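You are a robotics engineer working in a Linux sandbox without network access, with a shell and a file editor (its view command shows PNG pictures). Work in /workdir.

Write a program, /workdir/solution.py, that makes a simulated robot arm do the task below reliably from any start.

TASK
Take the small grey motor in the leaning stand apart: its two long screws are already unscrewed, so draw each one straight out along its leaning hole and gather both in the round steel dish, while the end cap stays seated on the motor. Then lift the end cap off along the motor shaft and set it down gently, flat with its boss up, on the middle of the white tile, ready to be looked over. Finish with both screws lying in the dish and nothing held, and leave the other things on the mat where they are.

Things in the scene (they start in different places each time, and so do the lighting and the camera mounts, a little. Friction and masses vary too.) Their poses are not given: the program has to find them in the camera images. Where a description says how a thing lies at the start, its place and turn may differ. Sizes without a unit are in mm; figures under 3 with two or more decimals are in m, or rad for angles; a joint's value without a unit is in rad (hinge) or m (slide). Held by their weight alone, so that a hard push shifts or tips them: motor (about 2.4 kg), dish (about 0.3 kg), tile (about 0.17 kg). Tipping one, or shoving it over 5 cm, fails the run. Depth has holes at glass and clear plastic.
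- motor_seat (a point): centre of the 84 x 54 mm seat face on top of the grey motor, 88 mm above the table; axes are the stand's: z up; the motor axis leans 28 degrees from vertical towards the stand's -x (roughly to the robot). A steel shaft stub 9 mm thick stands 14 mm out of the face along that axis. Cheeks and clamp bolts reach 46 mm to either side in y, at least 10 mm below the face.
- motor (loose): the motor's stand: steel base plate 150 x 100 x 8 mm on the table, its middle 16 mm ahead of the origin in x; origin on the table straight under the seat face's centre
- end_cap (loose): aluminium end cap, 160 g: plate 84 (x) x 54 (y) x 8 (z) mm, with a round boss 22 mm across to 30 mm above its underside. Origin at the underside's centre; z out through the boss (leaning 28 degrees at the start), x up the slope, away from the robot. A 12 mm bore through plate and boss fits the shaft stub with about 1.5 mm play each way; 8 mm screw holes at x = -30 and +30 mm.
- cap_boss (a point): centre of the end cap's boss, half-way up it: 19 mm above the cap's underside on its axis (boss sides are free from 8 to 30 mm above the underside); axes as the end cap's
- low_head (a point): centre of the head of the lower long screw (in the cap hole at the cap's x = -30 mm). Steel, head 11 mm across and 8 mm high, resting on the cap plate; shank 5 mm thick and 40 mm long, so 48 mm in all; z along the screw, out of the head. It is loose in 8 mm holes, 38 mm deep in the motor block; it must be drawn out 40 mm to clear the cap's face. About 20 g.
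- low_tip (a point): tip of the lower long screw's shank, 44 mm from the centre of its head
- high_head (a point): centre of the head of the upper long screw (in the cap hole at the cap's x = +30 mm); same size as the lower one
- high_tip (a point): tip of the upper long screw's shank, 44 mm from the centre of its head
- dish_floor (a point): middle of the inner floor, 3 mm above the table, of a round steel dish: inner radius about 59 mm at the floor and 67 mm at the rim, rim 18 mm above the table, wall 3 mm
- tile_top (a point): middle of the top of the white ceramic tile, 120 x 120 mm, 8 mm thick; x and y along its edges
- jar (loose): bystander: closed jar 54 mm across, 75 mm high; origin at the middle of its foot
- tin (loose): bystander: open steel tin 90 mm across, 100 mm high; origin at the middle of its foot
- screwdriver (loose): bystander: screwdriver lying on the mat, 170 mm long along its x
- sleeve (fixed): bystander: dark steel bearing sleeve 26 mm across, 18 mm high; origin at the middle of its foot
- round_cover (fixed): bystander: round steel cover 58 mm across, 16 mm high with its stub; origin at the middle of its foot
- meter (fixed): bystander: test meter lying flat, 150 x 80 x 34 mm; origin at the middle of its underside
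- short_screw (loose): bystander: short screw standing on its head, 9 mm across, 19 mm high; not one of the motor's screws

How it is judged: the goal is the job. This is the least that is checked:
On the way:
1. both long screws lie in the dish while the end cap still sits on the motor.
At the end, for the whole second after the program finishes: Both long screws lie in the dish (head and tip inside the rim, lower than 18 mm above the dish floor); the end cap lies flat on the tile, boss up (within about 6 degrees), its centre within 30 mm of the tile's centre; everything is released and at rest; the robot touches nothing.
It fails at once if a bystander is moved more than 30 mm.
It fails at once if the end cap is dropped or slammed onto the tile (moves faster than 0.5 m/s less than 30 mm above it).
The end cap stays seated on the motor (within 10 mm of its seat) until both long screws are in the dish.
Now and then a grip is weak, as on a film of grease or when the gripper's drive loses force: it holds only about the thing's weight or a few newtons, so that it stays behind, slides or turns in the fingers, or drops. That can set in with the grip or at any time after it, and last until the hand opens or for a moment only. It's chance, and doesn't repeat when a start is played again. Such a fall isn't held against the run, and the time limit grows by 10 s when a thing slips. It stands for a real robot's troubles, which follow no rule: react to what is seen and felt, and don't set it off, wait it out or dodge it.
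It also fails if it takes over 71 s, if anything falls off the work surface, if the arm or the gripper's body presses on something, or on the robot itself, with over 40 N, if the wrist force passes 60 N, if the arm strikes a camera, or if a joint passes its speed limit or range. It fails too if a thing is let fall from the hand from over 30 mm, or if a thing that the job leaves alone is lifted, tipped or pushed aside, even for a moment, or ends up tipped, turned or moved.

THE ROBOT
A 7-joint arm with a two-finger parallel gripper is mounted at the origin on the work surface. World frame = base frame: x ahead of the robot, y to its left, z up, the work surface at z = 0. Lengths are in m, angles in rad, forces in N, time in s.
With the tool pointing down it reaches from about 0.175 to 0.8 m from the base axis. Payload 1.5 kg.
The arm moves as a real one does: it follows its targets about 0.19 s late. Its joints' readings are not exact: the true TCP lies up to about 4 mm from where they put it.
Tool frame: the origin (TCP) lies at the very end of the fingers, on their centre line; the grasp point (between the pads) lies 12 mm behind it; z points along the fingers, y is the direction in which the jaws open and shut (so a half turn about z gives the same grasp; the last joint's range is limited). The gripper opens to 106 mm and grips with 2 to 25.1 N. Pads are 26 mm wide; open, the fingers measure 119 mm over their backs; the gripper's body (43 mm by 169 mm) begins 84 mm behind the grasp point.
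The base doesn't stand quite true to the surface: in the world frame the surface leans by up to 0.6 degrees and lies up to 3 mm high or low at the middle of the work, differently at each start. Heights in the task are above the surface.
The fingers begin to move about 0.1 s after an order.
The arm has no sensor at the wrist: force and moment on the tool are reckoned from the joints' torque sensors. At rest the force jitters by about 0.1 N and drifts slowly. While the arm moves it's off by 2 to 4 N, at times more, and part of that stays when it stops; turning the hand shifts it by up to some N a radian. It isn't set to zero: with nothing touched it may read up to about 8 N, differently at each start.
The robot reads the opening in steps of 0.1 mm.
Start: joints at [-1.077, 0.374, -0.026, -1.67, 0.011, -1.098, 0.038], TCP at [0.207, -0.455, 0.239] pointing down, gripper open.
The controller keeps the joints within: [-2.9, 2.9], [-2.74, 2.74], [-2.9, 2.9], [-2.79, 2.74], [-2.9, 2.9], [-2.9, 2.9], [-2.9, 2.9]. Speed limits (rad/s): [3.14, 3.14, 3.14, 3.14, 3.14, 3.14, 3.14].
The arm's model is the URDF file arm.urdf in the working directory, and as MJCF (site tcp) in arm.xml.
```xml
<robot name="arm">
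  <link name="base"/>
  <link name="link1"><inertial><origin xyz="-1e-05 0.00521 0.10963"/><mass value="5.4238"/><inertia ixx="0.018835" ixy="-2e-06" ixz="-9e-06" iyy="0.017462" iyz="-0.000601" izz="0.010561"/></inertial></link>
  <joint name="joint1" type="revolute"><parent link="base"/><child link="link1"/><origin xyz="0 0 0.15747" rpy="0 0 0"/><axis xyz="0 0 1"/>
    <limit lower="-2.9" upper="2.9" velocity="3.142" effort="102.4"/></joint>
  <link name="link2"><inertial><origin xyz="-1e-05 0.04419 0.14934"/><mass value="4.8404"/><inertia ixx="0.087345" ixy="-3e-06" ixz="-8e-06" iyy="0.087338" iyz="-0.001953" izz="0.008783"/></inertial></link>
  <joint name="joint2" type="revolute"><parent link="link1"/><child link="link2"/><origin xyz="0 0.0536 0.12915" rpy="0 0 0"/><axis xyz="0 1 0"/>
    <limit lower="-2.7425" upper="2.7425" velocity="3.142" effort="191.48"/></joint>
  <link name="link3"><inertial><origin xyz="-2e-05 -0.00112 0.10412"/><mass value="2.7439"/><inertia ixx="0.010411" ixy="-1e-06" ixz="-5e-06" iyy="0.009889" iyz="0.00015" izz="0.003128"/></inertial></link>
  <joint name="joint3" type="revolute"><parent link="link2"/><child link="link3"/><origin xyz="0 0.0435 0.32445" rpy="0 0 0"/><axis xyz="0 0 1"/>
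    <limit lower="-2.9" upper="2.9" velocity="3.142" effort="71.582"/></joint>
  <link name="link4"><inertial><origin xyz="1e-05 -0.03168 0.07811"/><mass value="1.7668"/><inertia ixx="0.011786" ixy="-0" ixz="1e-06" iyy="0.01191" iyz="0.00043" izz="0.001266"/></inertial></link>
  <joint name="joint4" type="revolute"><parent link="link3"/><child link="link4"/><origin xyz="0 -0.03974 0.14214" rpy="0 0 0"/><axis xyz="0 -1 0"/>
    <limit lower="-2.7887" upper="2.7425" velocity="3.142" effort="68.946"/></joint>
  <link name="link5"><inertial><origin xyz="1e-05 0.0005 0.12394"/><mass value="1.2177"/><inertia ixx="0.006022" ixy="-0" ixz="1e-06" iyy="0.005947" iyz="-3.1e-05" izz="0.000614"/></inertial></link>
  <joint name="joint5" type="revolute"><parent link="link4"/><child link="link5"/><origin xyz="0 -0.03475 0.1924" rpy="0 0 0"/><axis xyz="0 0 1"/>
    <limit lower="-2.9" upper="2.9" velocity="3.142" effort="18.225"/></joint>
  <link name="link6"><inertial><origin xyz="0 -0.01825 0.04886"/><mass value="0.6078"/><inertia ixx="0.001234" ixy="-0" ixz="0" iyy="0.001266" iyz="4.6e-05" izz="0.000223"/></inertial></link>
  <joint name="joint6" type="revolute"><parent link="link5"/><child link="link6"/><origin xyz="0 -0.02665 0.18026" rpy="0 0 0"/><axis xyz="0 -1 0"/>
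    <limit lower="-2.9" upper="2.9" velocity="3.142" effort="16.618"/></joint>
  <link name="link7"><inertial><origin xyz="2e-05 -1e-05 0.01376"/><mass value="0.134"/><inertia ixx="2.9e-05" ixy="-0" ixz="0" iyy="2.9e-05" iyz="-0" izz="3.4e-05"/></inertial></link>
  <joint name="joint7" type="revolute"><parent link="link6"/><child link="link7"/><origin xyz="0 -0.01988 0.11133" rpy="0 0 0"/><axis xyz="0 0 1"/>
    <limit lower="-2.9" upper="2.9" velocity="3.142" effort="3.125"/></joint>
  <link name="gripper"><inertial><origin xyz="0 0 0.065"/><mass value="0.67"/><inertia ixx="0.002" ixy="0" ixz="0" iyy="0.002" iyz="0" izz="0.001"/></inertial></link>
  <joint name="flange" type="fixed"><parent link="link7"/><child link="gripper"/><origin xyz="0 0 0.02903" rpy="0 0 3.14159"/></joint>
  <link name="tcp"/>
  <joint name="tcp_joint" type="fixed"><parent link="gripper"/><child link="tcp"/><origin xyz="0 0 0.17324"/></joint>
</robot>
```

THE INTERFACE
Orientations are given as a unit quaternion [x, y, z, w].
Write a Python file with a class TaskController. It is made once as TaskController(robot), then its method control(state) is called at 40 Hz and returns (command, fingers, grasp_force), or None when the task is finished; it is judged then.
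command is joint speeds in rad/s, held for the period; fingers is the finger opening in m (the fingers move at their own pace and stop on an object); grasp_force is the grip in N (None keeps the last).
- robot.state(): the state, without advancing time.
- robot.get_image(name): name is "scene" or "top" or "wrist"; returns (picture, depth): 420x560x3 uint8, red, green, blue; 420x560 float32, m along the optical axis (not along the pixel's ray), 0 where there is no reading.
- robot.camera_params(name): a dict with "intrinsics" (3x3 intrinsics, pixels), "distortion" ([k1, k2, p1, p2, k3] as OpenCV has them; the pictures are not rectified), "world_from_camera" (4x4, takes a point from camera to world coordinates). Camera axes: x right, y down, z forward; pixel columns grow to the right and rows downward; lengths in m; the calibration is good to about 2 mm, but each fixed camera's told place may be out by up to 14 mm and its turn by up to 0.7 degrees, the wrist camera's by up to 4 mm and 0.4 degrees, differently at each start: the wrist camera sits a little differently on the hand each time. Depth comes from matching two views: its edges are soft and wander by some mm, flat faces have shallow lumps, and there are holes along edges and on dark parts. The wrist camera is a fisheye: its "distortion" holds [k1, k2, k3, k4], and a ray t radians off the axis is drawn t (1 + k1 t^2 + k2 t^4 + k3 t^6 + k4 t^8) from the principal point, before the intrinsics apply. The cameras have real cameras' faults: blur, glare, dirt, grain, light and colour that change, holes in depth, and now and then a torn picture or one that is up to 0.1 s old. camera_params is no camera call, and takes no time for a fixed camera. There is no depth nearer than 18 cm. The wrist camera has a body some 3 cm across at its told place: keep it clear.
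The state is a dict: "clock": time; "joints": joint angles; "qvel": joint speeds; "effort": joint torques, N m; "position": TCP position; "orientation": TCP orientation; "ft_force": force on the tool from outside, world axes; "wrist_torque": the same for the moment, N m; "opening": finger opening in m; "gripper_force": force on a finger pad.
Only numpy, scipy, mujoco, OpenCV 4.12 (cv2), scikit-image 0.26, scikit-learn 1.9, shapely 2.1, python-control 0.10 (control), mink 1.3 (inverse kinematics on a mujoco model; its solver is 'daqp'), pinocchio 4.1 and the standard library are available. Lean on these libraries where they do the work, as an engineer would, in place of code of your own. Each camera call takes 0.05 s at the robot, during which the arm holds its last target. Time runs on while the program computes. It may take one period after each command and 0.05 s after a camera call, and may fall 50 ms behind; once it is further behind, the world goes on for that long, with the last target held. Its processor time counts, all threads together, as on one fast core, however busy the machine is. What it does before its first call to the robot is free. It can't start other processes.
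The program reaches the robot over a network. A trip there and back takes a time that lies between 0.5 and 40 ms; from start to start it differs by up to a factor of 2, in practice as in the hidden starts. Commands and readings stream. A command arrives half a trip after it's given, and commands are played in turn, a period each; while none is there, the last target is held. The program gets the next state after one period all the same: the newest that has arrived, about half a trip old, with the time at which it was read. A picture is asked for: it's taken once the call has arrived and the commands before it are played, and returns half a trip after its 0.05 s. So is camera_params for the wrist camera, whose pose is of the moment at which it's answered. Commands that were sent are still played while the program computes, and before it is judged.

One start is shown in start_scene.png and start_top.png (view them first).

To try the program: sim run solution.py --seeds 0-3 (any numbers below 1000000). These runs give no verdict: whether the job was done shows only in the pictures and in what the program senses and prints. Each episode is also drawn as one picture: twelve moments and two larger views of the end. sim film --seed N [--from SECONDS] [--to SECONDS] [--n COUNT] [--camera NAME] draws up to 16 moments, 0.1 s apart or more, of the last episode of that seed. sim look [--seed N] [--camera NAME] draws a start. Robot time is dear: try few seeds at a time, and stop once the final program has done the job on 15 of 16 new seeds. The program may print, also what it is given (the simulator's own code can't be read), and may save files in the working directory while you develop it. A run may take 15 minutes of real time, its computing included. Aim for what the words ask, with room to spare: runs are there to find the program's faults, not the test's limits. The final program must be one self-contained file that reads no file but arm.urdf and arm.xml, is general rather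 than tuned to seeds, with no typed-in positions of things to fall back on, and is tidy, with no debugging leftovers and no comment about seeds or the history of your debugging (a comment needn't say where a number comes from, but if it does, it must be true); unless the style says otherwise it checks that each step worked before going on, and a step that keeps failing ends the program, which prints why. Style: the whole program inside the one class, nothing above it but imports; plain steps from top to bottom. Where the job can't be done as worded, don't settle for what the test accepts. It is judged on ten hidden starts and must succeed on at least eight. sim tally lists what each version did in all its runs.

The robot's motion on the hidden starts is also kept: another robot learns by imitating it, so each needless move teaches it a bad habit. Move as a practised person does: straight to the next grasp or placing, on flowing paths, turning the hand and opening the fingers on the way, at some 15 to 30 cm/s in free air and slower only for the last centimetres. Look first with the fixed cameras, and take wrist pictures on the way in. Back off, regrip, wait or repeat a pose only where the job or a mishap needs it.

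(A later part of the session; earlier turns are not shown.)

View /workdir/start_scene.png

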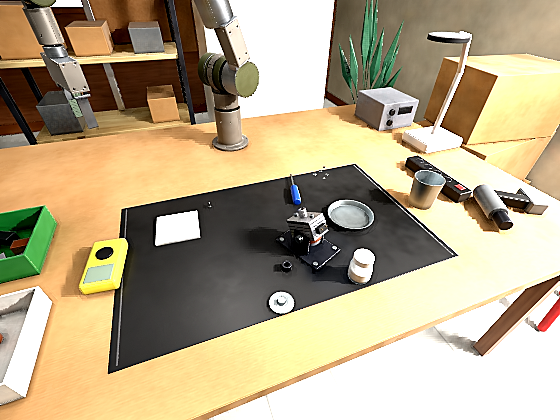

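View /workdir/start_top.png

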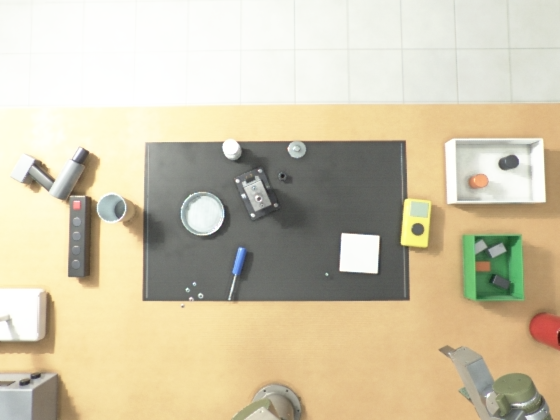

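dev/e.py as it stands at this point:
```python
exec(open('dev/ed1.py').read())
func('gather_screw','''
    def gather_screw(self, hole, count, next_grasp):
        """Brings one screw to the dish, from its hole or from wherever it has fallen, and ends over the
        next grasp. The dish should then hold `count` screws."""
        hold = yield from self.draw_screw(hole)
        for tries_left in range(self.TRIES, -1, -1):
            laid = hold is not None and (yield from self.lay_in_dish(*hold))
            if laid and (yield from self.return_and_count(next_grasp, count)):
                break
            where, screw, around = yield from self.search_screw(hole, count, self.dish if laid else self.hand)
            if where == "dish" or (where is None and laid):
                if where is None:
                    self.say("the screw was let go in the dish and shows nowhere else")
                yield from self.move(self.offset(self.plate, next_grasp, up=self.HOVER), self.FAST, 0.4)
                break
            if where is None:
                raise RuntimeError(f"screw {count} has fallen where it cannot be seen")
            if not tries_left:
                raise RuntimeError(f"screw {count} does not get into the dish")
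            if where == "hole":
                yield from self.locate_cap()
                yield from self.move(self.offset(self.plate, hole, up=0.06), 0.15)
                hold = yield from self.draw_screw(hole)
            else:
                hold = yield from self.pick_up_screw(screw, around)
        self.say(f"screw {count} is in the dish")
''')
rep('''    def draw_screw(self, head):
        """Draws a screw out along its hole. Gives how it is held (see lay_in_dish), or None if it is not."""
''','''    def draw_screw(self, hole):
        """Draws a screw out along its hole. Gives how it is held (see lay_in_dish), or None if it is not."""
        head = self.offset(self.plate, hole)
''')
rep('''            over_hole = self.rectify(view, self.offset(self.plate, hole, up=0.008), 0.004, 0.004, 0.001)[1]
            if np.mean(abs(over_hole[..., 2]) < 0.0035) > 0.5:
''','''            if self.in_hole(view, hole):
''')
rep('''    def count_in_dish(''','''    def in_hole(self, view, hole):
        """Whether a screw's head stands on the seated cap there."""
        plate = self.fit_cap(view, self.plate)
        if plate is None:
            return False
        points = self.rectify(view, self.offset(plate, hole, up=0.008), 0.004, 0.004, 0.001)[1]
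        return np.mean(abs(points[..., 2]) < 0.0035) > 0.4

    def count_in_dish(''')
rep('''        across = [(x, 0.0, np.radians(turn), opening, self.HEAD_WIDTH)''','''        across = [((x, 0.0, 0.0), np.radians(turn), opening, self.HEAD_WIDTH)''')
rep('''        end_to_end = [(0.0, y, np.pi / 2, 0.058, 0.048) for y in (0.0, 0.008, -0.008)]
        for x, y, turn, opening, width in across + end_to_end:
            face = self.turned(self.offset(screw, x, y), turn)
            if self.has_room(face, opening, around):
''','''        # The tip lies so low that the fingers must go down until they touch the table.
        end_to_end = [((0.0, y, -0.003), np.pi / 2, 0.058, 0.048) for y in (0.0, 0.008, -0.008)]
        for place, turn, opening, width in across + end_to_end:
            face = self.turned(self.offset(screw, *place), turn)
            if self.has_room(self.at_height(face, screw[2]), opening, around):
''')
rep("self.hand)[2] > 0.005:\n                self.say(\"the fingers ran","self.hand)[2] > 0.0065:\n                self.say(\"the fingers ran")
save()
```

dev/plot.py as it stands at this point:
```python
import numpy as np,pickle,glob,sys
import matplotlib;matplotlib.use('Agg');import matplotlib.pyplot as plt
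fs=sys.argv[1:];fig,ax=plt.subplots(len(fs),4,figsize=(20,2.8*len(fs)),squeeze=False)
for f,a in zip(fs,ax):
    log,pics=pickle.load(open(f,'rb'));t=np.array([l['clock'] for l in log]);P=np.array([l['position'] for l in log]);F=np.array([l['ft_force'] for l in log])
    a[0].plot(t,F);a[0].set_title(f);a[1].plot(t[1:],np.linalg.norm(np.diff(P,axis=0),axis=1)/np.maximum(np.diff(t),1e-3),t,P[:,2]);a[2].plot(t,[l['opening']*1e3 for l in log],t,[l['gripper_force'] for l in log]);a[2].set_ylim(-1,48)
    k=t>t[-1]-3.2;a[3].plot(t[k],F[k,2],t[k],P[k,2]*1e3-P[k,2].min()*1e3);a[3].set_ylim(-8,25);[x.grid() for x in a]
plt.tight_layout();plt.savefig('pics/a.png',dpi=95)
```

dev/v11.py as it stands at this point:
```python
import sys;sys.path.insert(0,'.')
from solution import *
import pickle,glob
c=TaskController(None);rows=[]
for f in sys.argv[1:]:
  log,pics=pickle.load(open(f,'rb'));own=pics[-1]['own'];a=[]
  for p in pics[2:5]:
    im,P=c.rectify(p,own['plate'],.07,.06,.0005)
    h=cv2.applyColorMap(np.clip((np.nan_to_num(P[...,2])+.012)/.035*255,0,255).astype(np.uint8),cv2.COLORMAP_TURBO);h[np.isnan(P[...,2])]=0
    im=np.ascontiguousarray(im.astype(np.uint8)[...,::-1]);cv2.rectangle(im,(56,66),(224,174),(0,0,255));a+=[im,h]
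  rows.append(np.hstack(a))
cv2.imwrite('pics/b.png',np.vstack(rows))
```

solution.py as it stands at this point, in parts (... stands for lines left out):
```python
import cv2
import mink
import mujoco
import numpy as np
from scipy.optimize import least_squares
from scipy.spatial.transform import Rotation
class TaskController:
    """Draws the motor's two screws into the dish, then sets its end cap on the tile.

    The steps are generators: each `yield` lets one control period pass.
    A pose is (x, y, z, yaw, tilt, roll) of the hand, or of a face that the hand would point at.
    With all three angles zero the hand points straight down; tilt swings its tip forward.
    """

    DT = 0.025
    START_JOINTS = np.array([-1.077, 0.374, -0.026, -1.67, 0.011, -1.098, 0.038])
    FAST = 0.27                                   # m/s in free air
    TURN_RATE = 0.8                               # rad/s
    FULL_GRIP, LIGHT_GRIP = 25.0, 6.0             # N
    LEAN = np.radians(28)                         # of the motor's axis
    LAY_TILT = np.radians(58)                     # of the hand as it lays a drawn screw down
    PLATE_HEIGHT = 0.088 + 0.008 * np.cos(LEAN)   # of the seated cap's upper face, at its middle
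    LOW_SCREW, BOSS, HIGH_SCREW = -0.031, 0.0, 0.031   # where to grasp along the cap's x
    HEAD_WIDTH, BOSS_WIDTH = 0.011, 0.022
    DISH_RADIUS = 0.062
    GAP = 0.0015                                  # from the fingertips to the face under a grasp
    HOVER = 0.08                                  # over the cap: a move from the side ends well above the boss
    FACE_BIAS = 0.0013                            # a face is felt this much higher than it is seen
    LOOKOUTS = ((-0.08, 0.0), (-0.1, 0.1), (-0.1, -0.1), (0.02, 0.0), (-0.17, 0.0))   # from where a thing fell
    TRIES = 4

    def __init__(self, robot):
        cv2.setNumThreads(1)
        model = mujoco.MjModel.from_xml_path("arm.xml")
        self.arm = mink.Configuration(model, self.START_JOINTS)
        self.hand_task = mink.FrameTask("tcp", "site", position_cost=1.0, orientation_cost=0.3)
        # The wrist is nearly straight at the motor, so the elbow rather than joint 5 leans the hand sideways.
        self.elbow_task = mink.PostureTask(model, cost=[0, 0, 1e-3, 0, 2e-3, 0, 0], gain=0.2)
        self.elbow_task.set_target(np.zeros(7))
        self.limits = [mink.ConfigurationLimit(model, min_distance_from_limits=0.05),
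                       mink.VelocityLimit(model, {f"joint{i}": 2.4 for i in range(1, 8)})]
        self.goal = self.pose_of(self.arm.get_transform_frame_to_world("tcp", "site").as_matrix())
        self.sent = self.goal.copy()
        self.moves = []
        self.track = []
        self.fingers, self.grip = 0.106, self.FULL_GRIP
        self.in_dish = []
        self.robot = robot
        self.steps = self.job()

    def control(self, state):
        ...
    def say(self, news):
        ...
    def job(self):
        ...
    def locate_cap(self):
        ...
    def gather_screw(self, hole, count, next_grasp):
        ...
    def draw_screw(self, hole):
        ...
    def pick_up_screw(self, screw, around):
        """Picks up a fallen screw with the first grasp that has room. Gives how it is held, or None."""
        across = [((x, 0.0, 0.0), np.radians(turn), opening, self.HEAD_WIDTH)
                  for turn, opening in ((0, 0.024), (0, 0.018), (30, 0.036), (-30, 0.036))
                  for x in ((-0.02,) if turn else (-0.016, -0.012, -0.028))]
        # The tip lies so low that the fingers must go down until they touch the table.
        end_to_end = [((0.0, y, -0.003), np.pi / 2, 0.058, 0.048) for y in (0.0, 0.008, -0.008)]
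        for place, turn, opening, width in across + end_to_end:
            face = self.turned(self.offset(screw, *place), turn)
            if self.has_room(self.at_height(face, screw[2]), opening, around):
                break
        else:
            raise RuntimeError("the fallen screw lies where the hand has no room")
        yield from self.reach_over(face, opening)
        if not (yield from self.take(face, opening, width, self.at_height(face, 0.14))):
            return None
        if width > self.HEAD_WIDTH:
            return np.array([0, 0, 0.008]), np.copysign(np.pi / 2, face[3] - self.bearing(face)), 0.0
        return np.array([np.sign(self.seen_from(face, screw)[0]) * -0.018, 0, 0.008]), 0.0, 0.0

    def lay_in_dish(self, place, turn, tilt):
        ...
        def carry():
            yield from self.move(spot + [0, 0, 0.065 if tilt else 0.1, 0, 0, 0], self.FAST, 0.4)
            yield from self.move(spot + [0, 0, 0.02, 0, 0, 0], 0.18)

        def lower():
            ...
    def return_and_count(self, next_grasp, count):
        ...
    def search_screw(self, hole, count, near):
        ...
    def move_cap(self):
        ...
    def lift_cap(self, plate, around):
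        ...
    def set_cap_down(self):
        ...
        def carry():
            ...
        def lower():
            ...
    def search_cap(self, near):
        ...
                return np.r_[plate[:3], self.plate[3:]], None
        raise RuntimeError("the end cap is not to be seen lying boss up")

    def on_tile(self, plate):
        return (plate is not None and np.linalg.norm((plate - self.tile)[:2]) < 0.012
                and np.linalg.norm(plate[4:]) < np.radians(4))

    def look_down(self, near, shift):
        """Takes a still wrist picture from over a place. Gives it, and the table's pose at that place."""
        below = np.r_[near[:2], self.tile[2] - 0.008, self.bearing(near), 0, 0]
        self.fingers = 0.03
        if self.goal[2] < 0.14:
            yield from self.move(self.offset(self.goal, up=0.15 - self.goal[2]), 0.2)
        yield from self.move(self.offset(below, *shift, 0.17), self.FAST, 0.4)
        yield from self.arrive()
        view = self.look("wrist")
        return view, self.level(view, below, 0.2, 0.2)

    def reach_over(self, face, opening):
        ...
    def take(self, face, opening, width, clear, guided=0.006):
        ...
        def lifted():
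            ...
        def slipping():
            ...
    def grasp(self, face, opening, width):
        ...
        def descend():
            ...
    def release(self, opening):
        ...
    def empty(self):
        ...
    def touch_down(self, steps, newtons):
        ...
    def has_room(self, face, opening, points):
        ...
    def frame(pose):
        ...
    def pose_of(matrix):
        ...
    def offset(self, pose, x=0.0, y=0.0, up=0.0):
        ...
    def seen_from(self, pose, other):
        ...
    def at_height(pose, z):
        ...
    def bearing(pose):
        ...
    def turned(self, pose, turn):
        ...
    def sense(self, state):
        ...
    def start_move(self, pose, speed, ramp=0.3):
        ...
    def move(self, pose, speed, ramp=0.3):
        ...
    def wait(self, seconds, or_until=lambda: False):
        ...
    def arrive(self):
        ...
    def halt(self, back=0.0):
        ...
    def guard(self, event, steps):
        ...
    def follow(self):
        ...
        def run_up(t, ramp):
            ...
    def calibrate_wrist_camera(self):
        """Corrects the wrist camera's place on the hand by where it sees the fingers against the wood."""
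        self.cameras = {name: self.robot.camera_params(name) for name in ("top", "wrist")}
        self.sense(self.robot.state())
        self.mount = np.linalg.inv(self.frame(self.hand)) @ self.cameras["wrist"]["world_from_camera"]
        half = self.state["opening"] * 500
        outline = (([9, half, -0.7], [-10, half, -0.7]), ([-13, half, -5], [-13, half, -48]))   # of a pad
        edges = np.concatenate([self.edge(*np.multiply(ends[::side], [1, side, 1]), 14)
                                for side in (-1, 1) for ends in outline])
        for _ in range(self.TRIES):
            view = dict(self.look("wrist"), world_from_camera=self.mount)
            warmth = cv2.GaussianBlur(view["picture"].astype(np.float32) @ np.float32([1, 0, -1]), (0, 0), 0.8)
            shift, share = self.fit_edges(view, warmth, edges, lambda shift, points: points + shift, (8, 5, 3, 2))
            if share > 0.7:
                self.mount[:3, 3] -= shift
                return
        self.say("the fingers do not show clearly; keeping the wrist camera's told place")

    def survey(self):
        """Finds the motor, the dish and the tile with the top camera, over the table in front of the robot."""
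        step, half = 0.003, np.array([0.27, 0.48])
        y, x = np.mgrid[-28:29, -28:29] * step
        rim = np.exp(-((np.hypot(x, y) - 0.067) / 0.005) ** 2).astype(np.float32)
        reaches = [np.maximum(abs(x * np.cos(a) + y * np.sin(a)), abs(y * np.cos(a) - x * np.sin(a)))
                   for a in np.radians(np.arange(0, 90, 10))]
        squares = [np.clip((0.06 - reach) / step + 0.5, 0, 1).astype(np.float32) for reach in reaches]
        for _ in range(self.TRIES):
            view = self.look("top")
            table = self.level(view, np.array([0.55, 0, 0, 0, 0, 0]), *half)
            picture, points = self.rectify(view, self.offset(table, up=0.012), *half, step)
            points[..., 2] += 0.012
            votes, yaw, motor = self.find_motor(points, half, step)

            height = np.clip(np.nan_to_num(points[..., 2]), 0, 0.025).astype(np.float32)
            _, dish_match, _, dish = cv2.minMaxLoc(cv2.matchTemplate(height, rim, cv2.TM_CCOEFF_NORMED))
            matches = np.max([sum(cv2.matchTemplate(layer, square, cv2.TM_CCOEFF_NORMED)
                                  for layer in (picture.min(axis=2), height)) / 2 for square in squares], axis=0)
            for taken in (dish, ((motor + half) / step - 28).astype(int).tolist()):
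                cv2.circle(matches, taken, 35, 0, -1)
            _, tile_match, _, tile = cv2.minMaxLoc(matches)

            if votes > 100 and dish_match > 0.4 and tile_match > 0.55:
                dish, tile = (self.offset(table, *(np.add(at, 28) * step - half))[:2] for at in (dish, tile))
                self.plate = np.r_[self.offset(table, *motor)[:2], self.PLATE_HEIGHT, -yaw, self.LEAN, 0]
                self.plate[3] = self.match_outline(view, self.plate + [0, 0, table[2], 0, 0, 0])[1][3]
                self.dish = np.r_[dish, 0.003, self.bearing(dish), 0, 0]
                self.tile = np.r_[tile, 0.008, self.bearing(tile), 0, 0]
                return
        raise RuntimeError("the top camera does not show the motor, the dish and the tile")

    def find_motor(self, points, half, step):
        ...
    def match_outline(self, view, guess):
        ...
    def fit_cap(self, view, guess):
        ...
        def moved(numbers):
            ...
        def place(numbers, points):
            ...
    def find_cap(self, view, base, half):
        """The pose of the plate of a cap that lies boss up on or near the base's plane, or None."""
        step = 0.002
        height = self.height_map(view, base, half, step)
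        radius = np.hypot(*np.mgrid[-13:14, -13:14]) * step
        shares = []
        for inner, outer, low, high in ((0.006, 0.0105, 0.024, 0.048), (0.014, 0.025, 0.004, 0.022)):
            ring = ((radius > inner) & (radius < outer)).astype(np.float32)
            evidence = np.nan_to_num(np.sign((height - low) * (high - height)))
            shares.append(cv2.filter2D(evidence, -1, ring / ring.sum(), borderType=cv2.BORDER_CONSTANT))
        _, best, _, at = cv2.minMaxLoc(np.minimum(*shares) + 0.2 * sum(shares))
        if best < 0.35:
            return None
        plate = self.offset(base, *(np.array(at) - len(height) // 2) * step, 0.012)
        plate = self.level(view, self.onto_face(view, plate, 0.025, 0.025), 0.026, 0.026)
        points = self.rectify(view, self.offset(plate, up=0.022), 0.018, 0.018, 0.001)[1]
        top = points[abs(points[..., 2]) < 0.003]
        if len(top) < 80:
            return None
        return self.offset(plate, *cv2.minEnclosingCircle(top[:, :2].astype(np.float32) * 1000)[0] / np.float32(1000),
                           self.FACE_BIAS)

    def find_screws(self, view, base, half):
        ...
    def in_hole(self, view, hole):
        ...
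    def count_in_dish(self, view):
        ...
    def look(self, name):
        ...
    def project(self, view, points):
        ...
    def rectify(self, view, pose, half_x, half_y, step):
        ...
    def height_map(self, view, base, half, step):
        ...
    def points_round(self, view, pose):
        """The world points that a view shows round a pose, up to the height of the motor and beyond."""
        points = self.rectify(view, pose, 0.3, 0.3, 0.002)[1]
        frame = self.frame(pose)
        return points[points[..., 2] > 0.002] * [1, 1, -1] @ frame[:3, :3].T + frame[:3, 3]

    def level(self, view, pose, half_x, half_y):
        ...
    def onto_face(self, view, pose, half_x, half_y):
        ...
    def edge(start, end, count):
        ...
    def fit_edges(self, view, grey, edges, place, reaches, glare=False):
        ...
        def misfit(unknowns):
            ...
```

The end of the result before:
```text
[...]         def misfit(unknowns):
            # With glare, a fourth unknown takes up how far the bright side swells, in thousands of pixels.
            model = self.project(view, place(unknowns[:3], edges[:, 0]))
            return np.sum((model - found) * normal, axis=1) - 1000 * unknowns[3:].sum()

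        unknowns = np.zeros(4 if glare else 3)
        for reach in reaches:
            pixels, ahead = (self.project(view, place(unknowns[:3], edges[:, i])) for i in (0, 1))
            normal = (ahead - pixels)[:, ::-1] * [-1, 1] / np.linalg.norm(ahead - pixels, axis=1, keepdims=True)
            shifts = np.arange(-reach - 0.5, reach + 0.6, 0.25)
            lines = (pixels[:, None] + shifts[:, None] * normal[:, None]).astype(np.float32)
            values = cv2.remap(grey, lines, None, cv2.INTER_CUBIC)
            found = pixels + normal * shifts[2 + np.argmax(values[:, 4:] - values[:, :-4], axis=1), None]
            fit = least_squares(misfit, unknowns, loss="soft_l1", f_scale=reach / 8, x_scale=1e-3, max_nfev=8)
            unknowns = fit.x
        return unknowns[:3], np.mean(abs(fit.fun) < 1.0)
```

```bash
cd /workdir; cat > dev/e.py <<'E'
exec(open('dev/ed1.py').read())
a=s.index("    DT = 0.025");b=s.index("    def __init__")
s=s[:a]+'''    DT = 0.025
    START_JOINTS = np.array([-1.077, 0.374, -0.026, -1.67, 0.011, -1.098, 0.038])
    FAST = 0.27                                        # m/s in free air
    TURN_RATE = 0.8                                    # rad/s
    FULL_GRIP, LIGHT_GRIP = 25.0, 6.0                  # N
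    LEAN = np.radians(28)                              # of the motor's axis
    LAY_TILT = np.radians(58)                          # of the hand as it lays a drawn screw down
    PLATE_HEIGHT = 0.088 + 0.008 * np.cos(LEAN)        # of the seated cap's upper face, at its middle
    LOW_SCREW, BOSS, HIGH_SCREW = -0.031, 0.0, 0.031   # where to grasp along the cap's x
    HEAD_WIDTH, BOSS_WIDTH = 0.011, 0.022
    DISH_RADIUS = 0.062
    GAP = 0.0015                                       # from the fingertips to the face under a grasp
    HOVER = 0.08                                       # a move to the cap from the side ends this far over it
    FACE_BIAS = 0.0013                                 # the cap's plate is felt this much higher than it is seen
    TRIES = 4
    # Where the hand goes to look for a fallen thing, in x and y from the place of the fall.
    LOOKOUTS = ((-0.08, 0.0), (-0.1, 0.1), (-0.1, -0.1), (0.02, 0.0), (-0.17, 0.0))

'''+s[b:]
a=s.index("        self.goal = self.pose_of(self.arm");b=s.index("        self.robot = robot")
s=s[:a]+'''        self.sent = self.pose_of(self.arm.get_transform_frame_to_world("tcp", "site").as_matrix())
        self.goal = self.sent.copy()                 # where the moves under way will end
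        self.moves = []
        self.state = self.hand = None
        self.track = []                              # recent times and poses of the hand
        self.fingers, self.grip, self.held_width = 0.106, self.FULL_GRIP, None
        self.cameras = self.mount = None
        self.plate = self.dish = self.tile = None    # poses of the seated cap's face, dish floor and tile top
        self.in_dish = []
'''+s[b:]
rep("0.065 if tilt else 0.1,","0.065 if tilt else 0.12,")
rep('''    def look_down(self''','''    # ------------------------------------------------------------------ handling

    def look_down(self''')
rep('''        return self.offset(plate, *cv2.minEnclosingCircle(top[:, :2].astype(np.float32) * 1000)[0] / np.float32(1000),
                           self.FACE_BIAS)''','''        boss_in_mm, _ = cv2.minEnclosingCircle(1000 * top[:, :2].astype(np.float32))
        return self.offset(plate, *np.divide(boss_in_mm, 1000), self.FACE_BIAS)''')
rep('''        shares = []
''','''        shares = []   # how well each place shows the boss's top and, round it, the plate
''')
rep('''        half = self.state["opening"] * 500
''','''        half = 1000 * self.state["opening"] / 2
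''')
rep("The world points that a view shows round a pose, up to the height of the motor and beyond.","The world points above a pose's plane that a view shows round it.")
rep('''        """Picks up a fallen screw with the first grasp that has room. Gives how it is held, or None."""
''','''        """Picks up a fallen screw with the first grasp that has room. Gives how it is held, or None."""
        # Each grasp is (place on the screw, turn, opening, width held).
''')
rep('''            view = self.look("top")
''','''            # The dish is a raised ring, the tile a raised white square apart from dish and motor.
            view = self.look("top")
''')
save()
E
python dev/e.py; awk 'length>120' solution.py; python -m pyflakes solution.py 2>/dev/null; sim run solution.py --seeds 100-107 | grep -v printed
```

```text
seed 100: ran (22.09 s, 0.07 s of it while the program computed)
  peaks (forces smoothed over 0.04 s; joint_speed as a share of its limit): {'wrist_N': 9.03, 'joint_speed': 0.6}
      8.8 s  screw 1 is in the dish
     14.7 s  screw 2 is in the dish
     20.8 s  the end cap lies on the tile
seed 101: ran (22.09 s, 0.07 s of it while the program computed)
  peaks (forces smoothed over 0.04 s; joint_speed as a share of its limit): {'wrist_N': 8.66, 'joint_speed': 0.65}
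      8.5 s  screw 1 is in the dish
     14.3 s  screw 2 is in the dish
     20.8 s  the end cap lies on the tile
seed 102: ran (23.52 s, 0.07 s of it while the program computed)
  peaks (forces smoothed over 0.04 s; joint_speed as a share of its limit): {'wrist_N': 7.47, 'joint_speed': 0.57}
      4.4 s  the grip is weak; gripping again
      5.3 s  the grip is weak; gripping again
     10.5 s  screw 1 is in the dish
     16.5 s  screw 2 is in the dish
     22.2 s  the end cap lies on the tile
seed 103: ran (21.22 s, 0.07 s of it while the program computed)
  peaks (forces smoothed over 0.04 s; joint_speed as a share of its limit): {'wrist_N': 4.68, 'joint_speed': 0.68}
      8.5 s  screw 1 is in the dish
     14.3 s  screw 2 is in the dish
     19.9 s  the end cap lies on the tile
seed 104: ran (21.95 s, 0.07 s of it while the program computed)
  peaks (forces smoothed over 0.04 s; joint_speed as a share of its limit): {'wrist_N': 4.22, 'joint_speed': 0.52}
      8.9 s  screw 1 is in the dish
     14.7 s  screw 2 is in the dish
     20.6 s  the end cap lies on the tile
seed 105: ran (22.84 s, 0.07 s of it while the program computed)
  peaks (forces smoothed over 0.04 s; joint_speed as a share of its limit): {'wrist_N': 8.16, 'joint_speed': 0.67}
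      9.3 s  screw 1 is in the dish
     15.6 s  screw 2 is in the dish
     21.5 s  the end cap lies on the tile
seed 106: ran (23.27 s, 0.07 s of it while the program computed)
  peaks (forces smoothed over 0.04 s; joint_speed as a share of its limit): {'wrist_N': 5.28, 'joint_speed': 0.61}
      9.4 s  screw 1 is in the dish
     16.1 s  screw 2 is in the dish
     22.0 s  the end cap lies on the tile
seed 107: ran (22.44 s, 0.07 s of it while the program computed)
  peaks (forces smoothed over 0.04 s; joint_speed as a share of its limit): {'wrist_N': 7.45, 'joint_speed': 0.61}
      9.0 s  screw 1 is in the dish
     15.0 s  screw 2 is in the dish
     21.1 s  the end cap lies on the tile
seed 100 drawn, picture: /workdir/pics/film_75_100.png
seed 101 drawn, picture: /workdir/pics/film_75_101.png
seed 102 drawn, picture: /workdir/pics/film_75_102.png
seed 103 drawn, picture: /workdir/pics/film_75_103.png
seed 104 drawn, picture: /workdir/pics/film_75_104.png
seed 105 drawn, picture: /workdir/pics/film_75_105.png
seed 106 drawn, picture: /workdir/pics/film_75_106.png
seed 107 drawn, picture: /workdir/pics/film_75_107.png
8 run
```

```bash
cd /workdir; sim run solution.py --seeds 108-115 | grep -v "printed\|picture"; python - <<'E'
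import cv2,glob,numpy as np
ims=[]
for s in range(100,116):
    im=cv2.imread(glob.glob(f'pics/film_*_{s}.png')[0])[800:1020,690:1110]
    im=cv2.resize(im,None,fx=1.15,fy=1.15,interpolation=cv2.INTER_CUBIC);cv2.putText(im,str(s),(5,20),0,.7,(0,0,255),2);ims.append(im)
cv2.imwrite('pics/a.png',np.vstack([np.hstack(ims[i:i+4]) for i in range(0,16,4)]))
ims=[]
for s in range(100,116):
    im=cv2.imread(glob.glob(f'pics/film_*_{s}.png')[0])[800:980,190:410]
    im=cv2.resize(im,None,fx=1.5,fy=1.5,interpolation=cv2.INTER_CUBIC);cv2.putText(im,str(s),(5,20),0,.7,(0,0,255),2);ims.append(im)
cv2.imwrite('pics/b.png',np.vstack([np.hstack(ims[i:i+4]) for i in range(0,16,4)]))
E
```

View /workdir/pics/a.png

View /workdir/pics/b.png

```text
seed 108: ran (23.21 s, 0.07 s of it while the program computed)
  peaks (forces smoothed over 0.04 s; joint_speed as a share of its limit): {'wrist_N': 3.78, 'joint_speed': 0.64}
      9.6 s  screw 1 is in the dish
     16.1 s  screw 2 is in the dish
     21.9 s  the end cap lies on the tile
seed 109: ran (23.27 s, 0.07 s of it while the program computed)
  peaks (forces smoothed over 0.04 s; joint_speed as a share of its limit): {'wrist_N': 6.51, 'joint_speed': 0.63}
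      4.7 s  the grip is weak; gripping again
     10.2 s  screw 1 is in the dish
     16.1 s  screw 2 is in the dish
     22.0 s  the end cap lies on the tile
seed 110: ran (21.44 s, 0.07 s of it while the program computed)
  peaks (forces smoothed over 0.04 s; joint_speed as a share of its limit): {'wrist_N': 8.6, 'joint_speed': 0.55}
      8.6 s  screw 1 is in the dish
     14.0 s  screw 2 is in the dish
     20.1 s  the end cap lies on the tile
seed 111: ran (20.67 s, 0.07 s of it while the program computed)
  peaks (forces smoothed over 0.04 s; joint_speed as a share of its limit): {'wrist_N': 7.66, 'joint_speed': 0.55}
      7.8 s  screw 1 is in the dish
     13.1 s  screw 2 is in the dish
     19.4 s  the end cap lies on the tile
seed 112: ran (22.23 s, 0.07 s of it while the program computed)
  peaks (forces smoothed over 0.04 s; joint_speed as a share of its limit): {'wrist_N': 5.03, 'joint_speed': 0.59}
      9.1 s  screw 1 is in the dish
     15.1 s  screw 2 is in the dish
     20.9 s  the end cap lies on the tile
seed 113: ran (21.18 s, 0.07 s of it while the program computed)
  peaks (forces smoothed over 0.04 s; joint_speed as a share of its limit): {'wrist_N': 8.81, 'joint_speed': 0.68}
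      8.4 s  screw 1 is in the dish
     14.0 s  screw 2 is in the dish
     19.9 s  the end cap lies on the tile
seed 114: ran (22.06 s, 0.07 s of it while the program computed)
  peaks (forces smoothed over 0.04 s; joint_speed as a share of its limit): {'wrist_N': 4.79, 'joint_speed': 0.63}
      8.6 s  screw 1 is in the dish
     14.5 s  screw 2 is in the dish
     20.8 s  the end cap lies on the tile
seed 115: ran (22.89 s, 0.07 s of it while the program computed)
  peaks (forces smoothed over 0.04 s; joint_speed as a share of its limit): {'wrist_N': 4.15, 'joint_speed': 0.59}
      9.3 s  screw 1 is in the dish
     15.9 s  screw 2 is in the dish
     21.6 s  the end cap lies on the tile
8 run
```

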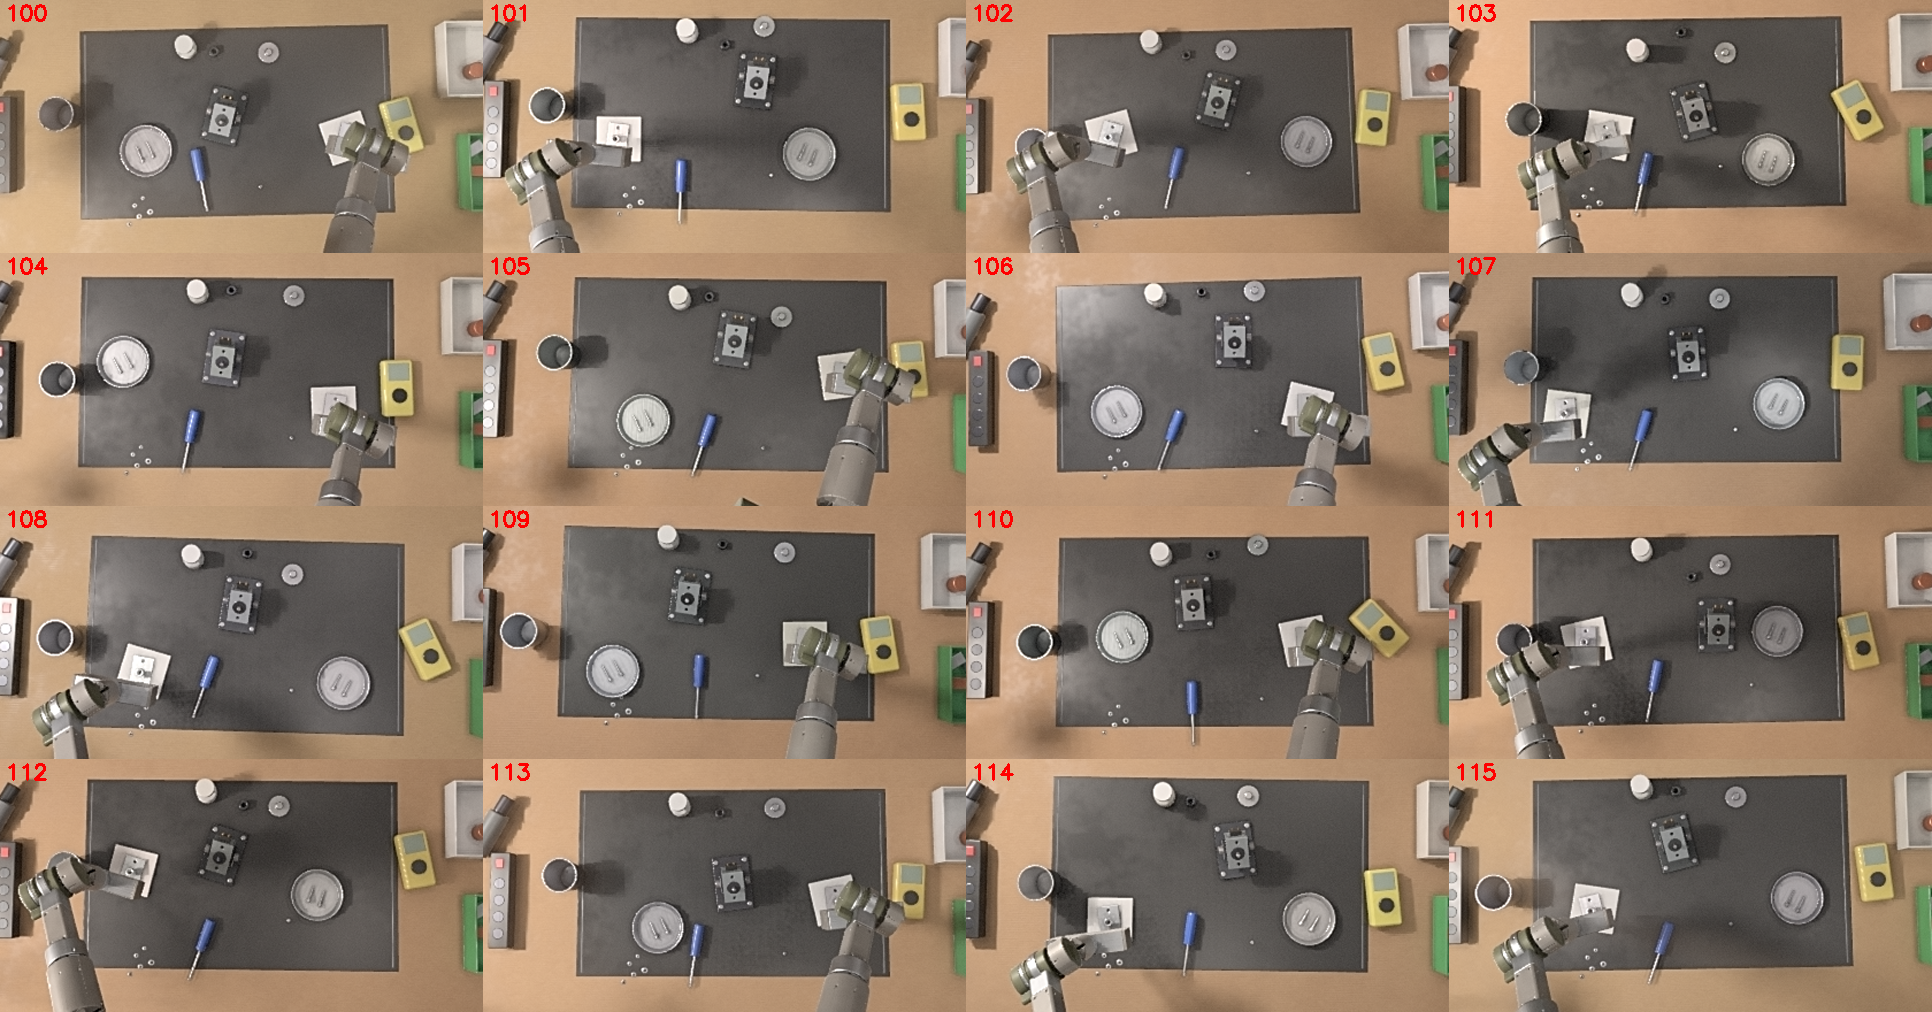

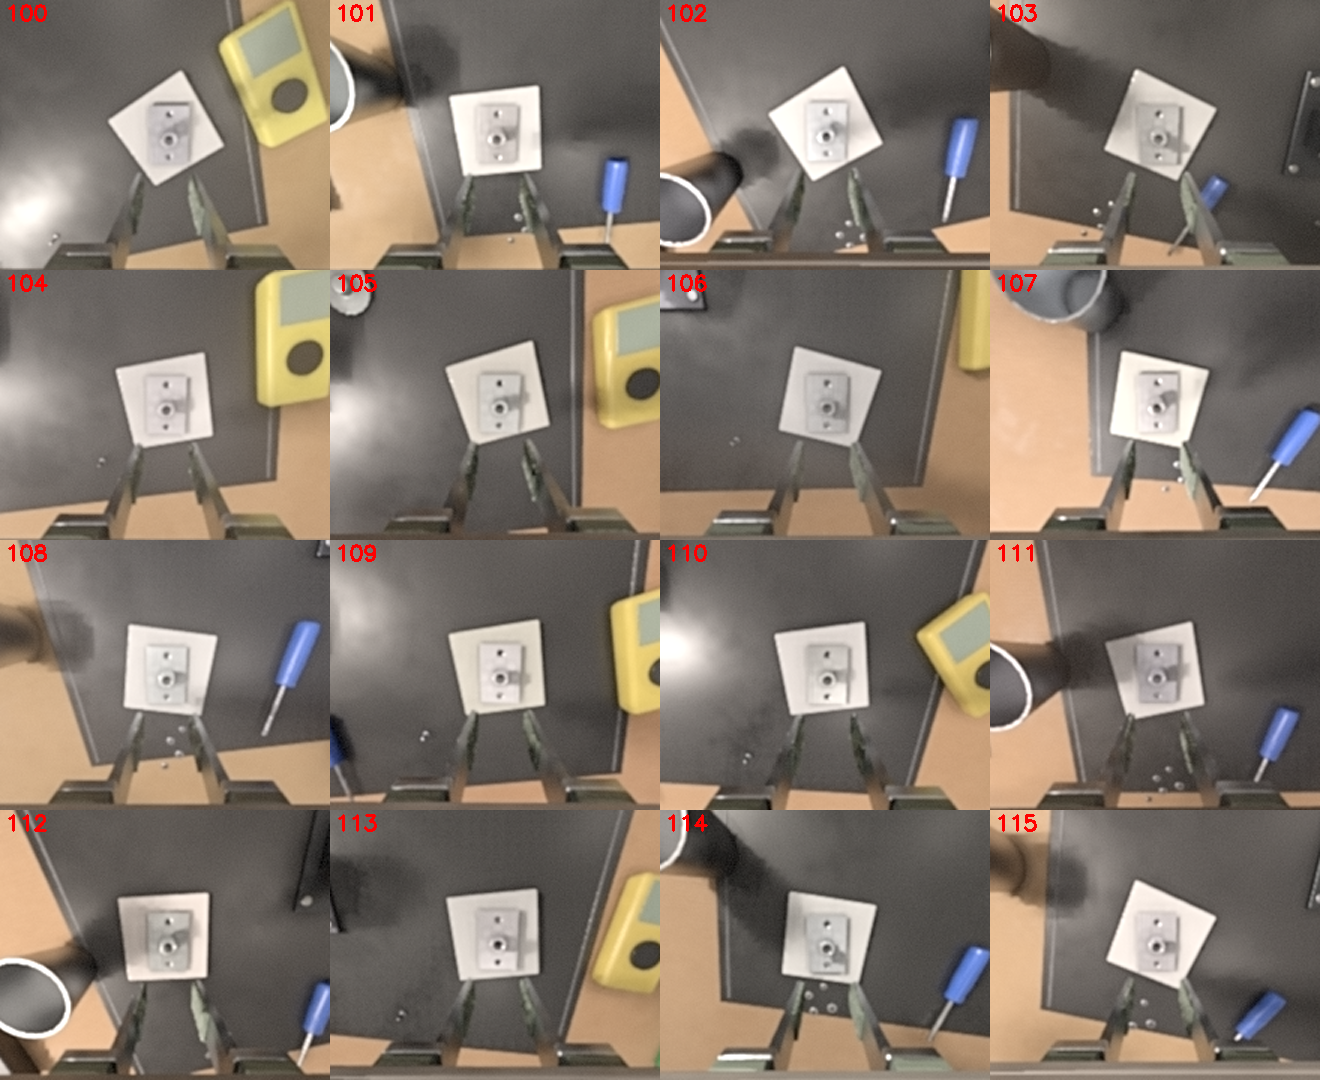

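```bash
cd /workdir; sim film --seed 111 --from 4.2 --to 8.7 --n 12 --camera top; sim tally solution.py; grep -n "seed\|dbg\|open(" solution.py; rm -rf data __pycache__ dev/__pycache__; ls -t pics | head -1
```

```text
picture: /workdir/pics/part_0_111.png
versions 1-5: 24 runs
version 6, dev/touch.py: 4 runs, on seeds 0-3; peak wrist force 13 N, highest fall 0 mm, largest shift of a thing to be left alone 0 mm
version 7, dev/run_n.py: 4 runs, on seeds 0-3; peak wrist force 9 N, highest fall 1 mm, largest shift of a thing to be left alone 0 mm
version 8, dev/run_m.py: 8 runs, on seeds 4-11; peak wrist force 21 N, highest fall 1 mm, largest shift of a thing to be left alone 0 mm
version 9, dev/run_d.py: 4 runs, on seeds 6-9; peak wrist force 20 N, highest fall 101 mm, largest shift of a thing to be left alone 0 mm
version 10, dev/run_p.py: 8 runs, on seeds 12-19; peak wrist force 9 N, highest fall 1 mm, largest shift of a thing to be left alone 0 mm
version 11, dev/run_s.py: 4 runs, on seeds 20-23; peak wrist force 7 N, highest fall 77 mm, largest shift of a thing to be left alone 36 mm
version 12, dev/run_s.py: 4 runs, on seeds 20-23; peak wrist force 9 N, highest fall 0 mm, largest shift of a thing to be left alone 0 mm
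version 13, dev/run_A.py: 2 runs, on seeds 24-25; peak wrist force 17 N, highest fall 0 mm, largest shift of a thing to be left alone 0 mm
version 14, dev/run_B.py: 2 runs, on seeds 26-27; peak wrist force 12 N, highest fall 90 mm, largest shift of a thing to be left alone 0 mm
version 15, dev/run_A.py: 2 runs, on seeds 24-25; peak wrist force 19 N, highest fall 3 mm, largest shift of a thing to be left alone 0 mm
version 16, dev/run_B.py: 1 runs, on seeds 26; peak wrist force 9 N, highest fall 98 mm, largest shift of a thing to be left alone 0 mm
version 17, solution.py as it stands: 16 runs, on seeds 100-115; peak wrist force 9 N, highest fall 2 mm, largest shift of a thing to be left alone 0 mm
part_0_111.png
```

View /workdir/pics/part_0_111.png

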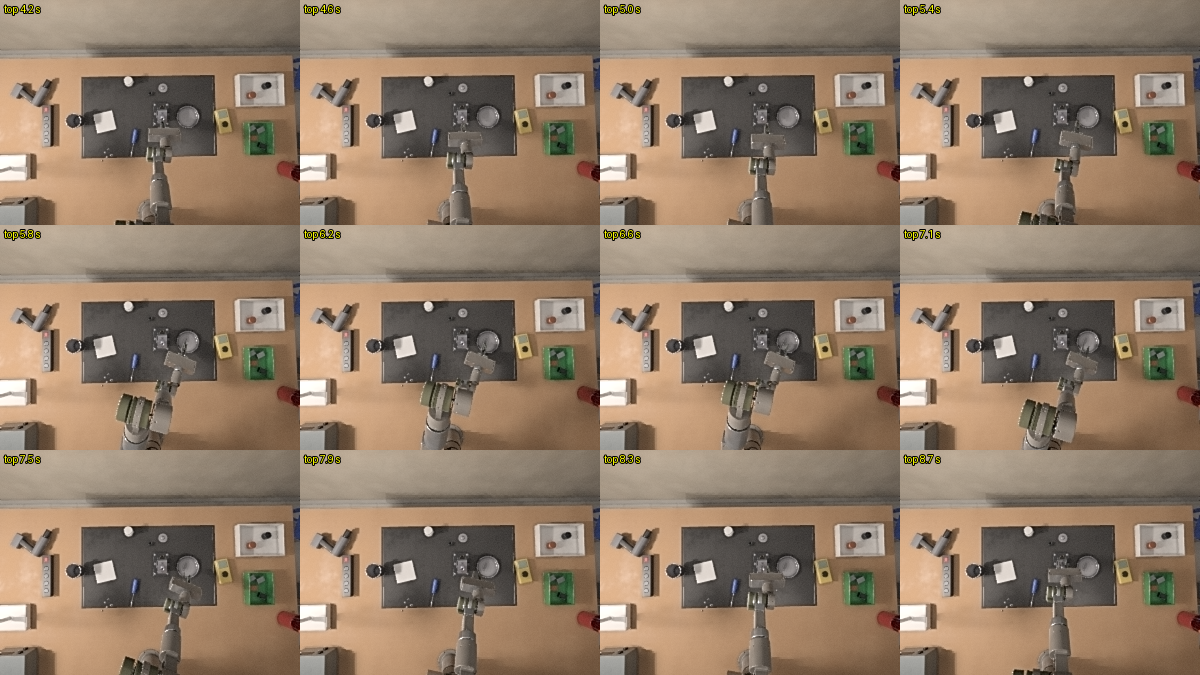

